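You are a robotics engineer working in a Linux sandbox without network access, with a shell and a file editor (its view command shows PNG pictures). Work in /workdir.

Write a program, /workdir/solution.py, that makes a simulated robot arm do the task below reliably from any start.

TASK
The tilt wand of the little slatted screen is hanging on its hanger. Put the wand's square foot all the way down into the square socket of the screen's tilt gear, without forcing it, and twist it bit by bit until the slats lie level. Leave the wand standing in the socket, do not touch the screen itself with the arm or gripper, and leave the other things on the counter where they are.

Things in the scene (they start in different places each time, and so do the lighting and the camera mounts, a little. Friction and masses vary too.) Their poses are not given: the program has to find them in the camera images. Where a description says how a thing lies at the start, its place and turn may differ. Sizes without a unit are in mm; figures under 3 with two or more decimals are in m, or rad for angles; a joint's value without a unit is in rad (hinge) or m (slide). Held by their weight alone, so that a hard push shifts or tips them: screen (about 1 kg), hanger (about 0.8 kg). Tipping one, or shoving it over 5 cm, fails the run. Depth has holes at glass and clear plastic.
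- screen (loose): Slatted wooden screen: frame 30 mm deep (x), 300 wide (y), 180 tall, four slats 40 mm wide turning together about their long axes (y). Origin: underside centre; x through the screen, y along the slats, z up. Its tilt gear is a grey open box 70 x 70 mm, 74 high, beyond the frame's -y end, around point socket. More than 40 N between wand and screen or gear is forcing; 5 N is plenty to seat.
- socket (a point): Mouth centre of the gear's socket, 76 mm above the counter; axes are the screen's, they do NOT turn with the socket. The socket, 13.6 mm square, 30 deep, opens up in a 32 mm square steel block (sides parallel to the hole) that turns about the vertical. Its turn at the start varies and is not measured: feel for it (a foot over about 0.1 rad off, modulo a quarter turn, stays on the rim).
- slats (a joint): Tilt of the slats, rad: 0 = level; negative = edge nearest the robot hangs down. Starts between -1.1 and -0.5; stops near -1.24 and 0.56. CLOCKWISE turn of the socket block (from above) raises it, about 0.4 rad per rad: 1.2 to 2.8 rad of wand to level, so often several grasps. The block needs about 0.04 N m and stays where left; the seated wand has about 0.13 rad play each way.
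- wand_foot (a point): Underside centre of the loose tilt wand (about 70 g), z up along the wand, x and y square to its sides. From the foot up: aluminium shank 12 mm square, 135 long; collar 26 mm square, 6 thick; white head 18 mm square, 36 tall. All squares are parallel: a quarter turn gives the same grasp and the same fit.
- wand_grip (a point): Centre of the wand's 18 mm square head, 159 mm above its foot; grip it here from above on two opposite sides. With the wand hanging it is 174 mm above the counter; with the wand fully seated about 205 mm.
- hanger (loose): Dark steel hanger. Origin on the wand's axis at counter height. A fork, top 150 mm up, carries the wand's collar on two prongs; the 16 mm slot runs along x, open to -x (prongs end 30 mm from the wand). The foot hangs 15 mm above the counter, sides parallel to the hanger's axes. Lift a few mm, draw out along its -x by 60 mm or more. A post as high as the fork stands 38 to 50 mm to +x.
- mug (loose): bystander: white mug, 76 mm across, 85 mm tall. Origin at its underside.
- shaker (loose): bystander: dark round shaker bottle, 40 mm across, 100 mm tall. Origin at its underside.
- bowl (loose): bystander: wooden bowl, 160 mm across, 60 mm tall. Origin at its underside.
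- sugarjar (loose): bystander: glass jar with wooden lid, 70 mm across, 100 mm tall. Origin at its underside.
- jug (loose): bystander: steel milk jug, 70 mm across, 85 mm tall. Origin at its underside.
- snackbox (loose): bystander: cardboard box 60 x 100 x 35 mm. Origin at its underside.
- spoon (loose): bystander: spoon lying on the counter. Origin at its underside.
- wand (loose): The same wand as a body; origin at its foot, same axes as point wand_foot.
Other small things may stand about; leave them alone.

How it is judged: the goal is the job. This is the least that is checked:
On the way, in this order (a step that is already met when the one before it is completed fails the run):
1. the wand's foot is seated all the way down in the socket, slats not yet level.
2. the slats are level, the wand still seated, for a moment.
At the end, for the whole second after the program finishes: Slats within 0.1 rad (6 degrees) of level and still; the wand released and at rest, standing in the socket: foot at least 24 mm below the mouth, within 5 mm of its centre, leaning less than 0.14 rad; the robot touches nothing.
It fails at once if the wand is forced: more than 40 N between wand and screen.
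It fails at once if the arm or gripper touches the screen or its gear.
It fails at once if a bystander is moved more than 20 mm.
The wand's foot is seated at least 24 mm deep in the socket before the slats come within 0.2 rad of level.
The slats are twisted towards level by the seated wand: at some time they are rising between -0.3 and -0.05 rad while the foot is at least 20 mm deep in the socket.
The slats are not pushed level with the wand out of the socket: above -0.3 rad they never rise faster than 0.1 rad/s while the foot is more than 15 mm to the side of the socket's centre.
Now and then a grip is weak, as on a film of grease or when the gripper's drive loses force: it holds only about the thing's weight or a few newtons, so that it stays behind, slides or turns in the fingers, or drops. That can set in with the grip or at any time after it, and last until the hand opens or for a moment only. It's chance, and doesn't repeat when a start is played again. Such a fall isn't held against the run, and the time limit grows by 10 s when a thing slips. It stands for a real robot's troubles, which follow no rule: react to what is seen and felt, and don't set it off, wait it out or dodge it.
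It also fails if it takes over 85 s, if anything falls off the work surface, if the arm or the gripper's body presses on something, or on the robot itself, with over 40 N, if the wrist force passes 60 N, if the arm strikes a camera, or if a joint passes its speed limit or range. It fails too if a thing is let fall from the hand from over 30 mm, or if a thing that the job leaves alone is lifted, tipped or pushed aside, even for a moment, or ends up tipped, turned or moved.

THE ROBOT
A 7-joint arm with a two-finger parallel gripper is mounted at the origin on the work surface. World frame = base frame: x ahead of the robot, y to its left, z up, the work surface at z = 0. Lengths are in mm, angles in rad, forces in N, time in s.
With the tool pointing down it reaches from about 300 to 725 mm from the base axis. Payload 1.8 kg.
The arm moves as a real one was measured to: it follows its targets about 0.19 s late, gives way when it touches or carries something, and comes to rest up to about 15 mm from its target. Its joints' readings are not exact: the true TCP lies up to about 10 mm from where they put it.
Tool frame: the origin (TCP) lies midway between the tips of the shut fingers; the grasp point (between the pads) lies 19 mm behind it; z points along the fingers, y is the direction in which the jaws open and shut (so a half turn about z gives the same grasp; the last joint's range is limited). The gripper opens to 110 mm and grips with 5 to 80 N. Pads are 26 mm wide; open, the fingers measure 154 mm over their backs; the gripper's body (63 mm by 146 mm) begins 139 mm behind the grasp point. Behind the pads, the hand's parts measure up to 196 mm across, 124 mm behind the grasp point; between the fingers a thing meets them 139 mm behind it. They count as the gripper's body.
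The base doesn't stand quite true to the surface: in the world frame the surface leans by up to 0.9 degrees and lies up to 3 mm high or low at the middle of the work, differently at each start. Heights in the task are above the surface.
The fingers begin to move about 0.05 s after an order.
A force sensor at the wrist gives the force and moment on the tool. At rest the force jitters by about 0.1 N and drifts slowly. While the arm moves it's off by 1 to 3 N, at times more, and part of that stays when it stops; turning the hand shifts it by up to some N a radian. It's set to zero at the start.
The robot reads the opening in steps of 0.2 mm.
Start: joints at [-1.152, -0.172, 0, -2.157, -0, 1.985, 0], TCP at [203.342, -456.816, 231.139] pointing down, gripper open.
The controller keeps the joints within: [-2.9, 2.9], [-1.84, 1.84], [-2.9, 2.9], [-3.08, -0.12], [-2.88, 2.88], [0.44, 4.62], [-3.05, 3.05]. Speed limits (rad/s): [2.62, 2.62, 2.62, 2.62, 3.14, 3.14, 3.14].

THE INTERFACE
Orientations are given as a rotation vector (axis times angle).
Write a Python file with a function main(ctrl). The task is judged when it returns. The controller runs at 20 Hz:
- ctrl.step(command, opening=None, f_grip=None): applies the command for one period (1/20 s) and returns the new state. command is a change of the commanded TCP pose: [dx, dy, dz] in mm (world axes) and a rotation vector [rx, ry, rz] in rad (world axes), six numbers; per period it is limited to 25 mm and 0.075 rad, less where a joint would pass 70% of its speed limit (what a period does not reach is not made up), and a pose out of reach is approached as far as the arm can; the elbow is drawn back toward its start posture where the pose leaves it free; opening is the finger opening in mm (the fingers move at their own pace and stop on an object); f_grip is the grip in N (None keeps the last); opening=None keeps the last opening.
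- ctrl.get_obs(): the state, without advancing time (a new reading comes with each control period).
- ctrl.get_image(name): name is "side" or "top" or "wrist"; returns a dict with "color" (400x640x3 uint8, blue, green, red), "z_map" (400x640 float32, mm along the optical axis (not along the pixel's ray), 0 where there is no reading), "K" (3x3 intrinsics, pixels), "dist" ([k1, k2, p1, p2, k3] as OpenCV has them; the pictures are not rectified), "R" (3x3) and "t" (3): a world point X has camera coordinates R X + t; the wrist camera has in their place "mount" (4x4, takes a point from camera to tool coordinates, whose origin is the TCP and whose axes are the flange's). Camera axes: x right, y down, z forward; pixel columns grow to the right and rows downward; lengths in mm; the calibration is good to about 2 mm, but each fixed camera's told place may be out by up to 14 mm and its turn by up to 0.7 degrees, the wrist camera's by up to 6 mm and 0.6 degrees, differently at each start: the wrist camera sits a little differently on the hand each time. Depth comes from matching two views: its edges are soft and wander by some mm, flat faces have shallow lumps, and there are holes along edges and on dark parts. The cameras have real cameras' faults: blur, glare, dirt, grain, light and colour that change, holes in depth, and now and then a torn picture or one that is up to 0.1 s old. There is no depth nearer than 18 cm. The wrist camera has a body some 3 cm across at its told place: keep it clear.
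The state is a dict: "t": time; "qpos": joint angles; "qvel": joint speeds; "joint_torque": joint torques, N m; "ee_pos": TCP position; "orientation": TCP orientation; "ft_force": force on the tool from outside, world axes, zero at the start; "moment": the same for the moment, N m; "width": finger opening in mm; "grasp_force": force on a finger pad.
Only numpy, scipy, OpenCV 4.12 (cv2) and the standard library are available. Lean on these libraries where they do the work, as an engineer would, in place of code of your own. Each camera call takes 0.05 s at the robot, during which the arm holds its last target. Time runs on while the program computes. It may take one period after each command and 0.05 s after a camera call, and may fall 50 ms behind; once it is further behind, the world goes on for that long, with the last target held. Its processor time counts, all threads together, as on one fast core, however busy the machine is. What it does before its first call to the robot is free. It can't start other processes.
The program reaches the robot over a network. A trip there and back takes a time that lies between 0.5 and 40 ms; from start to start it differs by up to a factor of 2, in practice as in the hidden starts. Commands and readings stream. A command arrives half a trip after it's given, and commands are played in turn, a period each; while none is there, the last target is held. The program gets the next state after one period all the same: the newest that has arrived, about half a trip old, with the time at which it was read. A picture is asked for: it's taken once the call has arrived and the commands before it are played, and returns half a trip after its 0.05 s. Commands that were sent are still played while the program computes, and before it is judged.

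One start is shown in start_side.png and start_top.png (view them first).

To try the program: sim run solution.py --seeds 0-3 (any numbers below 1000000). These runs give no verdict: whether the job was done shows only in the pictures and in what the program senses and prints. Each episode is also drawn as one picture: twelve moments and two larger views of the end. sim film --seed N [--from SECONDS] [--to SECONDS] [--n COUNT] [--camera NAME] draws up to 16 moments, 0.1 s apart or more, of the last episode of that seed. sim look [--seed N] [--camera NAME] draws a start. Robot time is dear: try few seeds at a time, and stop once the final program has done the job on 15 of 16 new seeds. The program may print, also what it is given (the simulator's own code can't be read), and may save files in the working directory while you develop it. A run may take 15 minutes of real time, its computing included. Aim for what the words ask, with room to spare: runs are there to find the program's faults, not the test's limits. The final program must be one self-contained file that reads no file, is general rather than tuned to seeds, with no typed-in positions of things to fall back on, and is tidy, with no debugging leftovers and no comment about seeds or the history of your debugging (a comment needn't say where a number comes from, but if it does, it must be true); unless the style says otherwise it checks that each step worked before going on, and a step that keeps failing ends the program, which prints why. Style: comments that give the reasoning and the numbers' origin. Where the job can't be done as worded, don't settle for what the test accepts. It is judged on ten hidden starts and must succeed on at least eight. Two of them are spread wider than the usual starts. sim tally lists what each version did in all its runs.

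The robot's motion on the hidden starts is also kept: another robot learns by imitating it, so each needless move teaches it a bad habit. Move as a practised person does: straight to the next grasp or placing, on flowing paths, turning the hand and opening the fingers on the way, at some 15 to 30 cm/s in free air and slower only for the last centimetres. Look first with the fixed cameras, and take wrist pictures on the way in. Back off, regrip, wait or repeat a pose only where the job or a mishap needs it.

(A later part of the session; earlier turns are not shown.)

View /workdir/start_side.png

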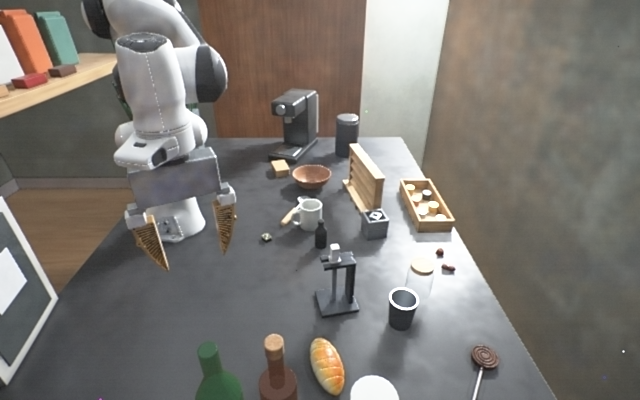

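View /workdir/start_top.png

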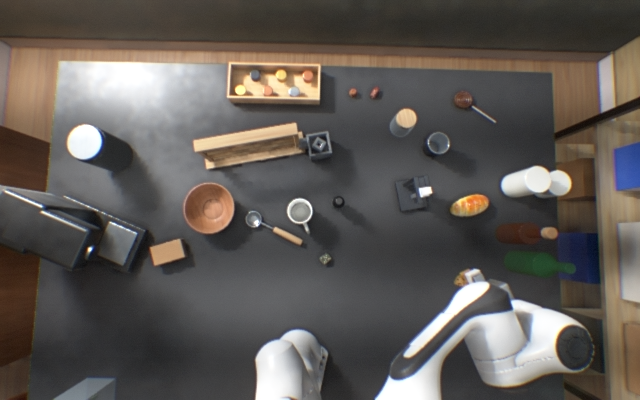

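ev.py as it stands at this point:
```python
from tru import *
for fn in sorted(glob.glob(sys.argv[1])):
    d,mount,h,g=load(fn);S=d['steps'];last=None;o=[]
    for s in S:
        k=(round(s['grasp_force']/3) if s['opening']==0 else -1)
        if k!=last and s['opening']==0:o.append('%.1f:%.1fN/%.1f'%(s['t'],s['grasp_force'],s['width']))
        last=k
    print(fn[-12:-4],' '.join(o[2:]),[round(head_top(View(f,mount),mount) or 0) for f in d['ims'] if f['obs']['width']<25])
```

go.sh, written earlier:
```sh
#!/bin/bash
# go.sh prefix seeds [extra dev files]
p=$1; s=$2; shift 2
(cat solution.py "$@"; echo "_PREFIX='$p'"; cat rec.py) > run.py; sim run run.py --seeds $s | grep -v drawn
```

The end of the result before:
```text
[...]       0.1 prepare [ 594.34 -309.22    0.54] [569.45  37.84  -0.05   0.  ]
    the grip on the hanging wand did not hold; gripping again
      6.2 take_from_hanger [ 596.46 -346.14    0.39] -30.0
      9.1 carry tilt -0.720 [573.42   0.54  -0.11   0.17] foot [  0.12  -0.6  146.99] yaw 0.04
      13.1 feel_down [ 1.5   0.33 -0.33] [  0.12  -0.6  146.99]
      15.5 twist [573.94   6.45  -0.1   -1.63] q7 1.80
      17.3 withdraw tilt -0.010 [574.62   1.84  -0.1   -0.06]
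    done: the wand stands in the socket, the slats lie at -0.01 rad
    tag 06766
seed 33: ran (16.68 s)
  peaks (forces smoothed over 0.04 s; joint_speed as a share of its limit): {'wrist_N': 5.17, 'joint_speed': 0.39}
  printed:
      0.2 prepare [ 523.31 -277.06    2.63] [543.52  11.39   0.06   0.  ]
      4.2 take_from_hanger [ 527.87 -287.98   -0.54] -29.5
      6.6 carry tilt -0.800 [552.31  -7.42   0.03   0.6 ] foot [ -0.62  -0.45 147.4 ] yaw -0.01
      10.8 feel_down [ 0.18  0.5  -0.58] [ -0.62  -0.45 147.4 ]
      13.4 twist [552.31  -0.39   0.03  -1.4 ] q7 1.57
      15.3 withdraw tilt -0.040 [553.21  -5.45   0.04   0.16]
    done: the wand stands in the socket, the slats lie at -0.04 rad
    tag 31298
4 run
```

```bash
cd /workdir && export OMP_NUM_THREADS=1; python3 ev.py 'data/n1_*'; cat tr.py; ls *.png | head -50; ls -t | head
```

```bash
cd /workdir && ./go.sh d1 20-25 drop.py
```

```text
n1_06766 4.0:14.8N/16.8 4.1:12.2N/17.0 5.5:0.0N/60.0 5.7:40.0N/15.3 [-30, -30, -30, -30, -30, -30, -30, -30, -30, -30]
n1_31298  [-29, -30, -30, -30, -30, -30, -29, -30, -30]
n1_32369  [-30, -30, -30, -30, -30, -30, -30, -30, -30]
n1_58848  [-29, -30, -30, -30, -29, -29, -29, -30, -29]
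import pickle,sys,numpy as np,cv2
from kin import plot
d=pickle.load(open(sys.argv[1],'rb'));a,b=(float(x) for x in sys.argv[2:4]) if len(sys.argv)>2 else (0,99)
S=[s for s in d['steps'] if a<s['t']<b];t=[s['t'] for s in S];g=lambda k:np.array([s[k] for s in S])
e=g('err');foot=e[:,:3]+np.cross(e[:,3:],[0,0,-147])
plot([('z ref, z',t,np.c_[g('ref')[:,2],g('ee_pos')[:,2]]),('foot err',t,foot.clip(-6,6)),('rot',t,e[:,3:].clip(-.03,.03)),('F',t,g('ft_force')),('M',t,g('moment')),('w,gf',t,np.c_[g('width'),g('grasp_force')].clip(0,60)),('u',t,g('u')[:,:3]),('slip 2,4,5,6',t,g('slip')[:,[1,3,4,5]]+[0,.05,.1,.15]),('qvel',t,g('qvel')[:,:6].clip(-.05,.05))],sys.argv[4] if len(sys.argv)>4 else 'b.png',H=170)
print([round(f['obs']['t'],2) for f in d['ims']])
a.png
b.png
m_side.png
m_top.png
start_side.png
start_top.png
w.png
z_side.png
z_top.png
pics
data
run.py
solution.py
a.png
v25.py
rec.py
old_v2.py
v24.py
t9.py
```

```text
seed 20: ran (8.57 s, 0.07 s of it while the program computed)
  peaks (forces smoothed over 0.04 s; joint_speed as a share of its limit): {'wrist_N': 1.91, 'joint_speed': 0.36}
  printed:
    drop after 1.37
      0.2 prepare [ 574.31 -436.9     0.27] [ 547.93 -227.83    0.02    0.  ]
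      4.2 take_from_hanger [ 576.18 -434.18    0.16] -28.7
    the wand has left the fingers; looking for it
      7.2 seek [ 427.07 -302.01   -1.01]
    stopped: no free spot on the counter for standing the wand up
    tag 65219
seed 21: ran (13.52 s, 0.1 s of it while the program computed)
  peaks (forces smoothed over 0.04 s; joint_speed as a share of its limit): {'wrist_N': 5.72, 'joint_speed': 0.46}
  printed:
    drop after 2.31
      0.2 prepare [ 466.99 -334.19    2.86] [ 590.91 -172.42   -0.05    0.  ]
    the grip on the hanging wand did not hold; gripping again
      5.7 take_from_hanger [ 454.02 -358.61   -0.43] -30.2
      7.7 carry tilt -0.900 [ 575.48 -201.36   -0.08    0.52] foot [ 14.16  -3.82 139.89] yaw -0.07
    the wand has left the fingers; looking for it
      12.1 seek [ 702.81 -274.76    2.16]
    stopped: no free spot on the counter for standing the wand up
    tag 33155
seed 22: ran (24.63 s, 0.13 s of it while the program computed)
  peaks (forces smoothed over 0.04 s; joint_speed as a share of its limit): {'wrist_N': 2.24, 'joint_speed': 0.42}
  printed:
    drop after 4.52
      0.1 prepare [ 452.82 -360.17    0.22] [654.59 -33.87   0.05   0.  ]
      3.9 take_from_hanger [ 460.98 -369.12    0.11] -30.3
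      6.8 carry tilt -0.795 [665.84 -46.47   0.04   0.49] foot [ -0.75  -0.22 146.75] yaw -0.01
    the wand has left the fingers; looking for it
    stopped: the wand is not on the hanger, in the socket or flat on the counter
    tag 18475
seed 23: ran (24.33 s, 0.12 s of it while the program computed)
  peaks (forces smoothed over 0.04 s; joint_speed as a share of its limit): {'wrist_N': 2.27, 'joint_speed': 0.42}
  printed:
    drop after 4.08
      0.2 prepare [ 451.87 -402.63    2.61] [ 550.28 -109.37   -0.18    0.  ]
      3.7 take_from_hanger [ 454.31 -405.79   -0.56] -31.3
      6.2 carry tilt -1.065 [ 553.88 -115.02   -0.19   -0.67] foot [  0.5    0.37 145.8 ] yaw -0.01
    the wand has left the fingers; looking for it
    stopped: the wand is not on the hanger, in the socket or flat on the counter
    tag 49731
seed 24: ran (10.31 s, 0.1 s of it while the program computed)
  peaks (forces smoothed over 0.04 s; joint_speed as a share of its limit): {'wrist_N': 2.16, 'joint_speed': 0.4}
  printed:
    drop after 3.18
      0.2 prepare [ 426.04 -347.13    2.28] [487.7  -39.9    0.02   0.  ]
      3.7 take_from_hanger [ 432.06 -374.57   -0.88] -29.6
      6.1 carry tilt -0.540 [503.8  -73.65  -0.03  -0.26] foot [  1.25  -0.75 147.26] yaw 0.04
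    the wand has left the fingers; looking for it
      8.9 seek [467.79  -5.36  -2.58]
    stopped: no free spot on the counter for standing the wand up
    tag 14287
seed 25: stopped at 51.09 s: the program stopped with an error, or used up its computing time (51.09 s, 0.08 s of it while the program computed)
  peaks (forces smoothed over 0.04 s; joint_speed as a share of its limit): {'wrist_N': 5.6, 'joint_speed': 0.53}
  printed:
    Traceback (most recent call last):
      File "/workdir/run.py", line 1225, in main
        _pk.dump(dict(steps=r.steps,ims=r.ims),open('/workdir/data/%s_%s.pkl'%(_PREFIX,tag),'wb'))
        ~~~~~~~~^^^^^^^^^^^^^^^^^^^^^^^^^^^^^^^^^^^^^^^^^^^^^^^^^^^^^^^^^^^^^^^^^^^^^^^^^^^^^^^^^^
    OSError: [Errno 27] File too large
    drop after 2.47
      0.2 prepare [ 496.82 -384.06    2.39] [575.93 -14.92  -0.06   0.  ]
      3.9 take_from_hanger [ 508.5  -390.84   -0.8 ] -30.2
    the wand has left the fingers; looking for it
      8.0 seek [299.36  15.13  -1.05]
      16.4 move_to_free_spot [ 420.92 -287.97   -2.5 ]
      25.2 take_from_counter [ 425.44 -285.81   -2.48] [ 67.01  -0.11 134.88] [585.05 -25.59  -0.11  -0.27]
      28.7 feel_down [1.72 2.98 0.37] [ 66.65   0.5  134.76]
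    the foot is not down in the socket; trying again
      30.9 feel_down [1.82 2.87 8.79] [ 64.87   0.88 127.21]
    the foot is not down in the socket; trying again
      32.9 feel_down [1.18 2.56 9.67] [ 63.3    1.22 127.1 ]
    the foot is not down in the socket; trying again
      34.9 feel_down [1.53 3.17 9.35] [ 64.57   0.95 126.87]
    the foot is not down in the socket; trying again
      37.0 feel_down [2.05 1.9  9.09] [ 65.28   1.35 126.38]
    the foot is not down in the socket; trying again
      39.0 feel_down [0.09 1.65 8.85] [ 65.81   0.81 126.45]
    the foot is not down in the socket; trying again
      41.0 feel_down [0.71 1.37 7.83] [ 66.47   0.42 127.07]
    the foot is not down in the socket; trying again
      43.0 feel_down [ 1.58  1.96 10.43] [ 64.03   1.02 126.12]
    the foot is not down in the socket; trying again
      45.1 feel_down [ 0.26 -0.51  8.45] [ 64.99   1.27 127.13]
    the foot is not down in the socket; trying again
      47.0 feel_down [1.3  3.34 9.32] [ 63.38   0.54 127.46]
    the foot is not down in the socket; trying again
      49.0 feel_down [-0.44 -1.09  9.85] [ 61.5    1.41 127.34]
    the foot is not down in the socket; trying again
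      51.0 feel_down [1.4  3.61 9.82] [ 61.58   1.1  127.71]
    the foot is not down in the socket; trying again
    stopped: the foot does not go down into the socket
    tag 30380
6 run
```

```bash
cd /workdir && ls -t pics | head; ls -la data | grep d1_; cat tru.py | head -40; df -h . | tail -1; ulimit -f
```

```bash
cd /workdir && sim film --seed 25 --from 8 --to 32 --n 16
```

```text
film_42_25.png
film_42_24.png
film_42_23.png
film_42_22.png
film_42_21.png
film_42_20.png
film_36_33.png
film_36_32.png
film_36_31.png
film_36_30.png
-rw-r--r-- 1 agent agent 32623340 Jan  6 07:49 d1_09479.pkl
-rw-r--r-- 1 agent agent 18073654 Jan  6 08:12 d1_14287.pkl
-rw-r--r-- 1 agent agent 27279592 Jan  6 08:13 d1_18475.pkl
-rw-r--r-- 1 agent agent 67108864 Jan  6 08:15 d1_30380.pkl
-rw-r--r-- 1 agent agent 23504816 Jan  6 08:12 d1_33155.pkl
-rw-r--r-- 1 agent agent 21681288 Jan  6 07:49 d1_34884.pkl
-rw-r--r-- 1 agent agent 32555628 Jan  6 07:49 d1_37867.pkl
-rw-r--r-- 1 agent agent 27271879 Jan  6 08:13 d1_49731.pkl
-rw-r--r-- 1 agent agent 30776664 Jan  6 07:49 d1_50347.pkl
-rw-r--r-- 1 agent agent 12667336 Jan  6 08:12 d1_65219.pkl
import pickle,sys,glob,io,contextlib
import numpy as np, solution as S
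from solution import *
np.set_printoptions(suppress=True,precision=3,linewidth=170)
def hand(o): return frame(Rot.from_rotvec(o['orientation']).as_matrix(),o['ee_pos'])
def load(fn):
    d=pickle.load(open(fn,'rb'));f=d['ims'][0];v=View(f,np.linalg.inv(frame(f['R'],f['t'])));v.find_counter();h,g=survey(v)[:2]
    f=[f for f in d['ims'] if f['name']=='wrist'][0];mount=frame(np.eye(3),-mount_error(View(f,f['mount']),f['mount'],f['obs']['width']))@f['mount']
    return d,mount,h,g
def view(f,mount):
    v=View(f,hand(f['obs'])@mount)
    for side in (-1, 1): v.hide(mount, [[x, side * (f['obs']["width"] / 2 + y), z] for x in (-16, 16) for y, z in ((-2, 3), (5, 3), (26, -60), (40, -120), (-2, -120))])
    v.find_counter();return v
def truth(fn):
    d,mount,h,g=load(fn);out=[]
    if d['ims'][-1]['obs']['width']<100: return
    for f in d['ims'][-2:]:
        v=view(f,mount)
        with contextlib.redirect_stdout(io.StringIO()): gear=locate_gear(v,g)
        if gear is None: print('no gear');continue
        T=np.linalg.inv(planar(*gear[:3])@planar(30,210,0))@v.above;P=v.points(T);P=P[(np.abs(P[:,1])<120)]
        r=P[(np.abs(P[:,0])<9)&(np.abs(P[:,2]-180)<3)];A=[];b=[]
        for i in (2,):
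            q=P[(P[:,0]>-13)&(P[:,0]<-2)&(np.abs(P[:,2]-38-37*i)<3)]
            A.append(np.c_[q[:,0],q[:,1],np.ones(len(q))]);b.append(q[:,2]-37*i)
        c=np.linalg.lstsq(np.vstack(A),np.concatenate(b),rcond=None)[0];out.append(round(float(-np.arctan(c[0])),3))
        with contextlib.redirect_stdout(io.StringIO()): out.append('model %.3f;'%(slat_tilt(v,gear) or 0))
    return out
if __name__=='__main__':
    for fn in sorted(glob.glob(sys.argv[1])): print(fn,*(truth(fn) or []))
/dev/vda        252G  3.4G   78G   5% /
unlimited
```

```text
picture: /workdir/pics/part_0_25.png
```

View /workdir/pics/part_0_25.png

View /workdir/pics/film_42_22.png

View /workdir/pics/film_42_23.png

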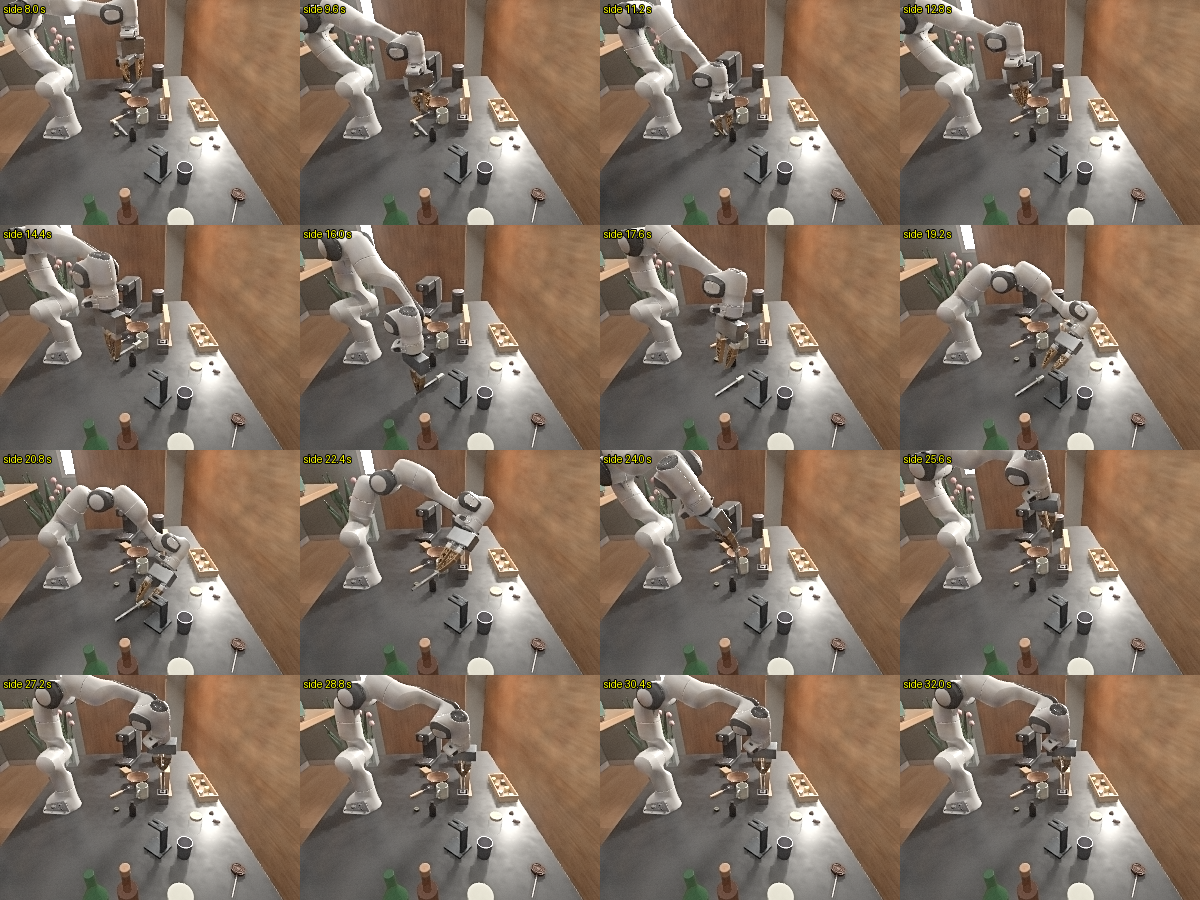

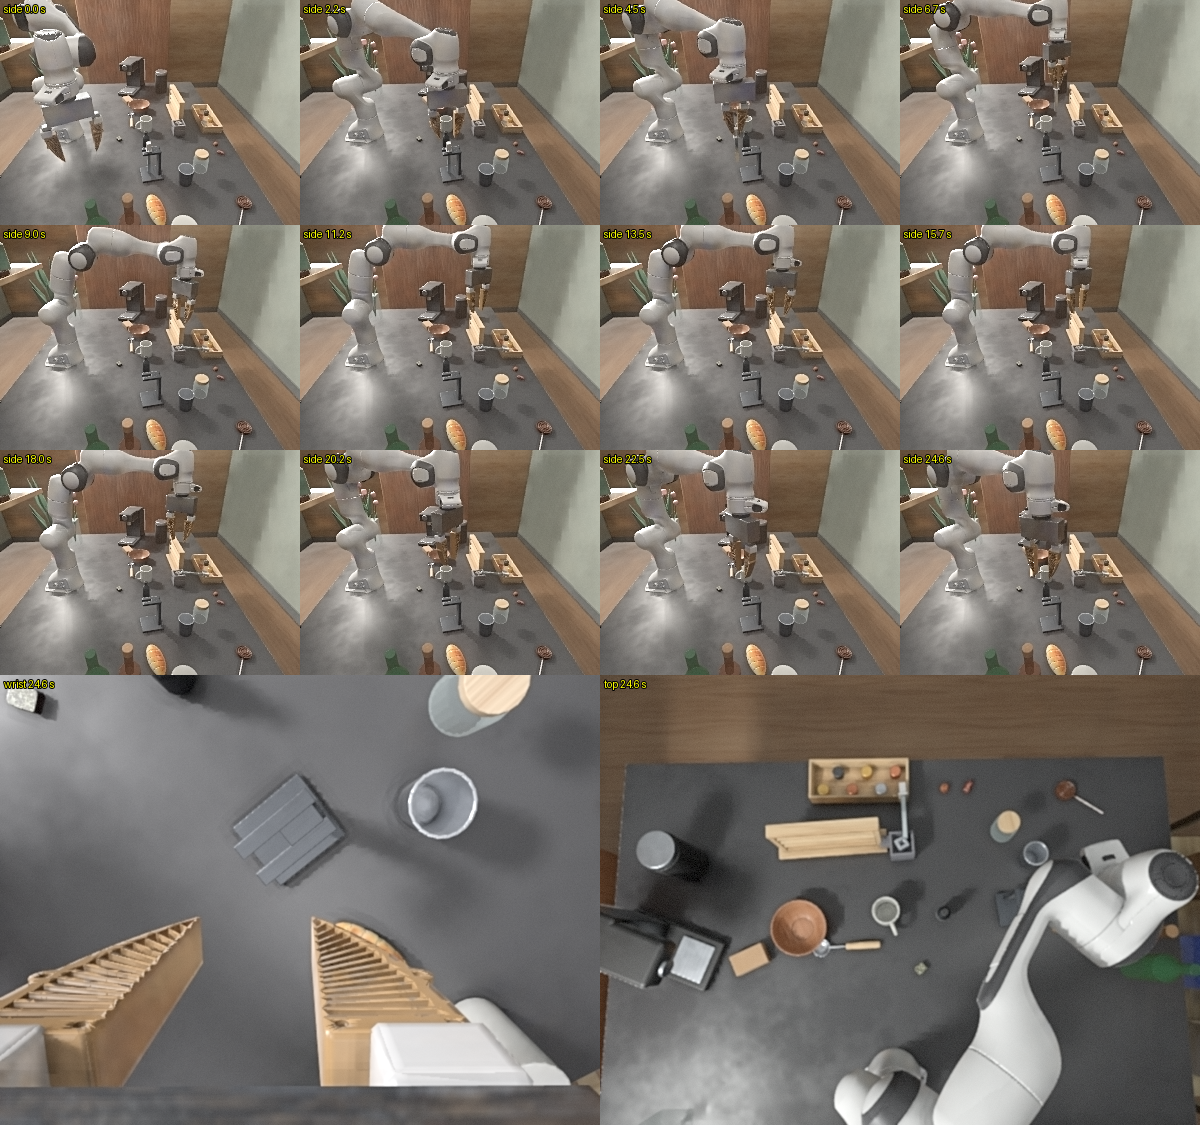

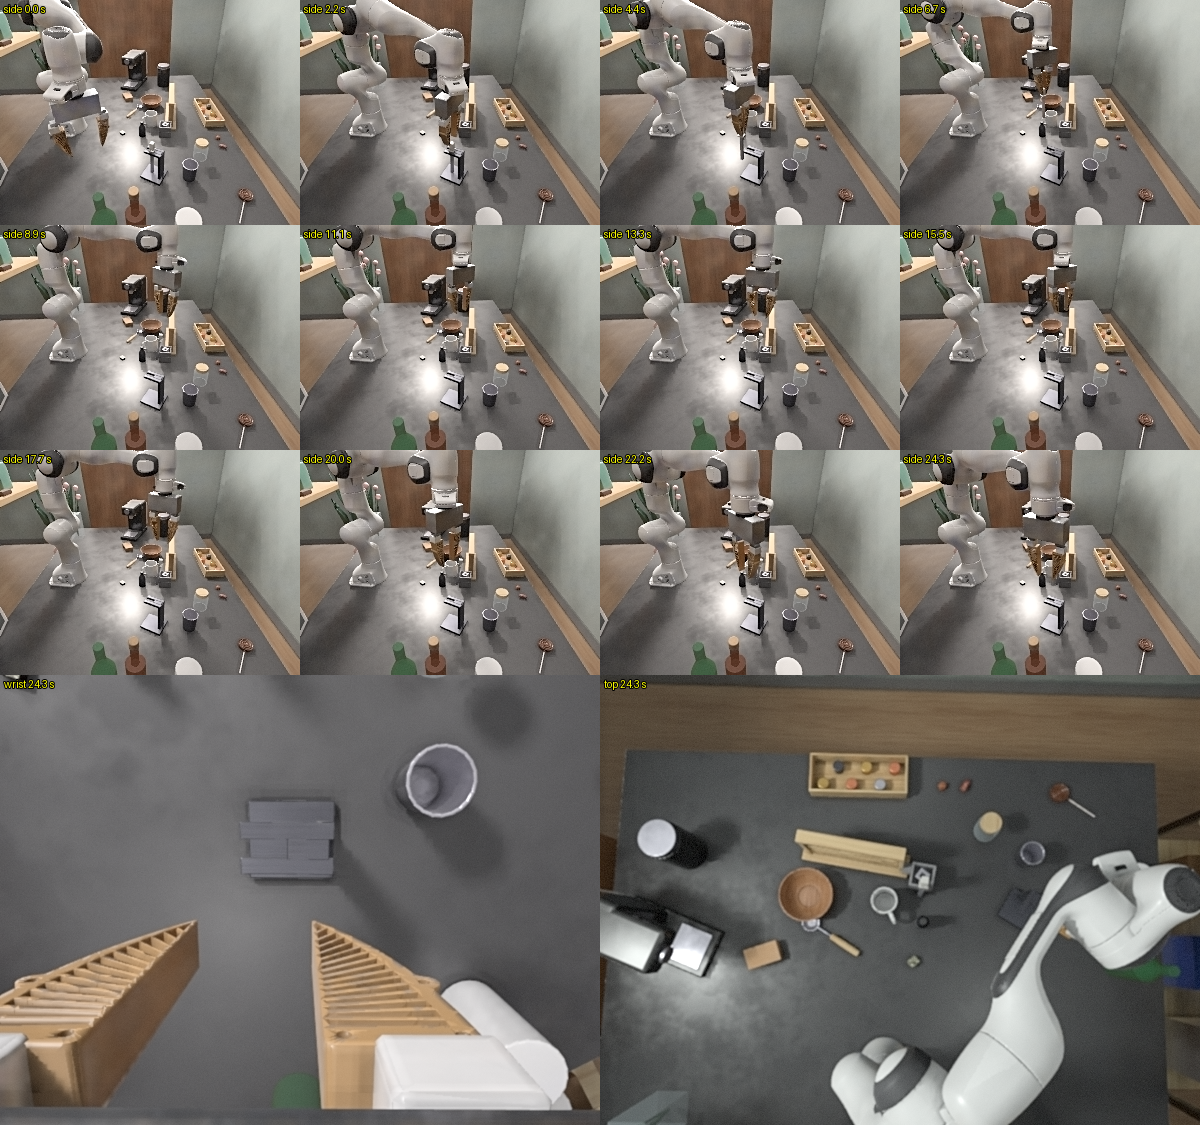

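```bash
cd /workdir && export OMP_NUM_THREADS=1; cat > v26.py <<'E'
from tru import *
ims=[]
for fn in ['d1_65219','d1_33155','d1_14287','d1_49731','n1_32369','n1_06766']:
    d=pickle.load(open(f'data/{fn}.pkl','rb'));f=d['ims'][0];v=View(f,np.linalg.inv(frame(f['R'],f['t'])));v.find_counter()
    P=v.points(v.above,1);im=np.zeros((400,600,3),np.uint8)
    def px(x,y): return (np.int32(300-np.asarray(y)/2.6),np.int32(380-np.asarray(x)/2.6))
    P=P[np.argsort(P[:,2])];u,w=px(P[:,0],P[:,1]);k=(u>=0)&(u<600)&(w>=0)&(w<400)
    z=P[k,2];col=np.where((z<=12)[:,None],[[50,50,50]],np.where((z>215)[:,None],[[90,0,0]],np.c_[z*0,255-z,z+40]));col[z<-20]=[0,0,60]
    im[w[k],u[k]]=col.clip(0,255)
    J=Job.__new__(Job);P=v.points(v.above,2);J.clutter=P[(P[:,2]>12)&(P[:,2]<215)]
    n=0
    for r in range(380,570,30):
        for b in np.arange(-1.4,1.4,.1):
            for t in (1.35,1.65,1.95):
                s=(*(r*heading(b)),b-t)
                if J.has_room(*s):
                    n+=1;a=px(*s[:2]);c=px(*(s[:2]+135*heading(s[2])));cv2.line(im,tuple(map(int,a)),tuple(map(int,c)),(255,255,255));cv2.circle(im,tuple(map(int,a)),3,(255,0,255))
    print(fn,n);ims.append(im)
cv2.imwrite('a.png',np.vstack([np.hstack(ims[i:i+2]) for i in (0,2,4)]))
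d=pickle.load(open('data/d1_49731.pkl','rb'));W=[f for f in d['ims'] if f['obs']['t']>7][:4];print([f['obs']['t'] for f in W])
cv2.imwrite('b.png',np.vstack([np.hstack([f['color'] for f in W[i:i+2]]) for i in (0,2)]))
E
python3 v26.py
```

```text
d1_65219 57
d1_33155 52
d1_14287 30
d1_49731 37
n1_32369 23
n1_06766 56
[10.6667, 13.1833, 15.625, 18.125]
```

View /workdir/a.png

View /workdir/b.png

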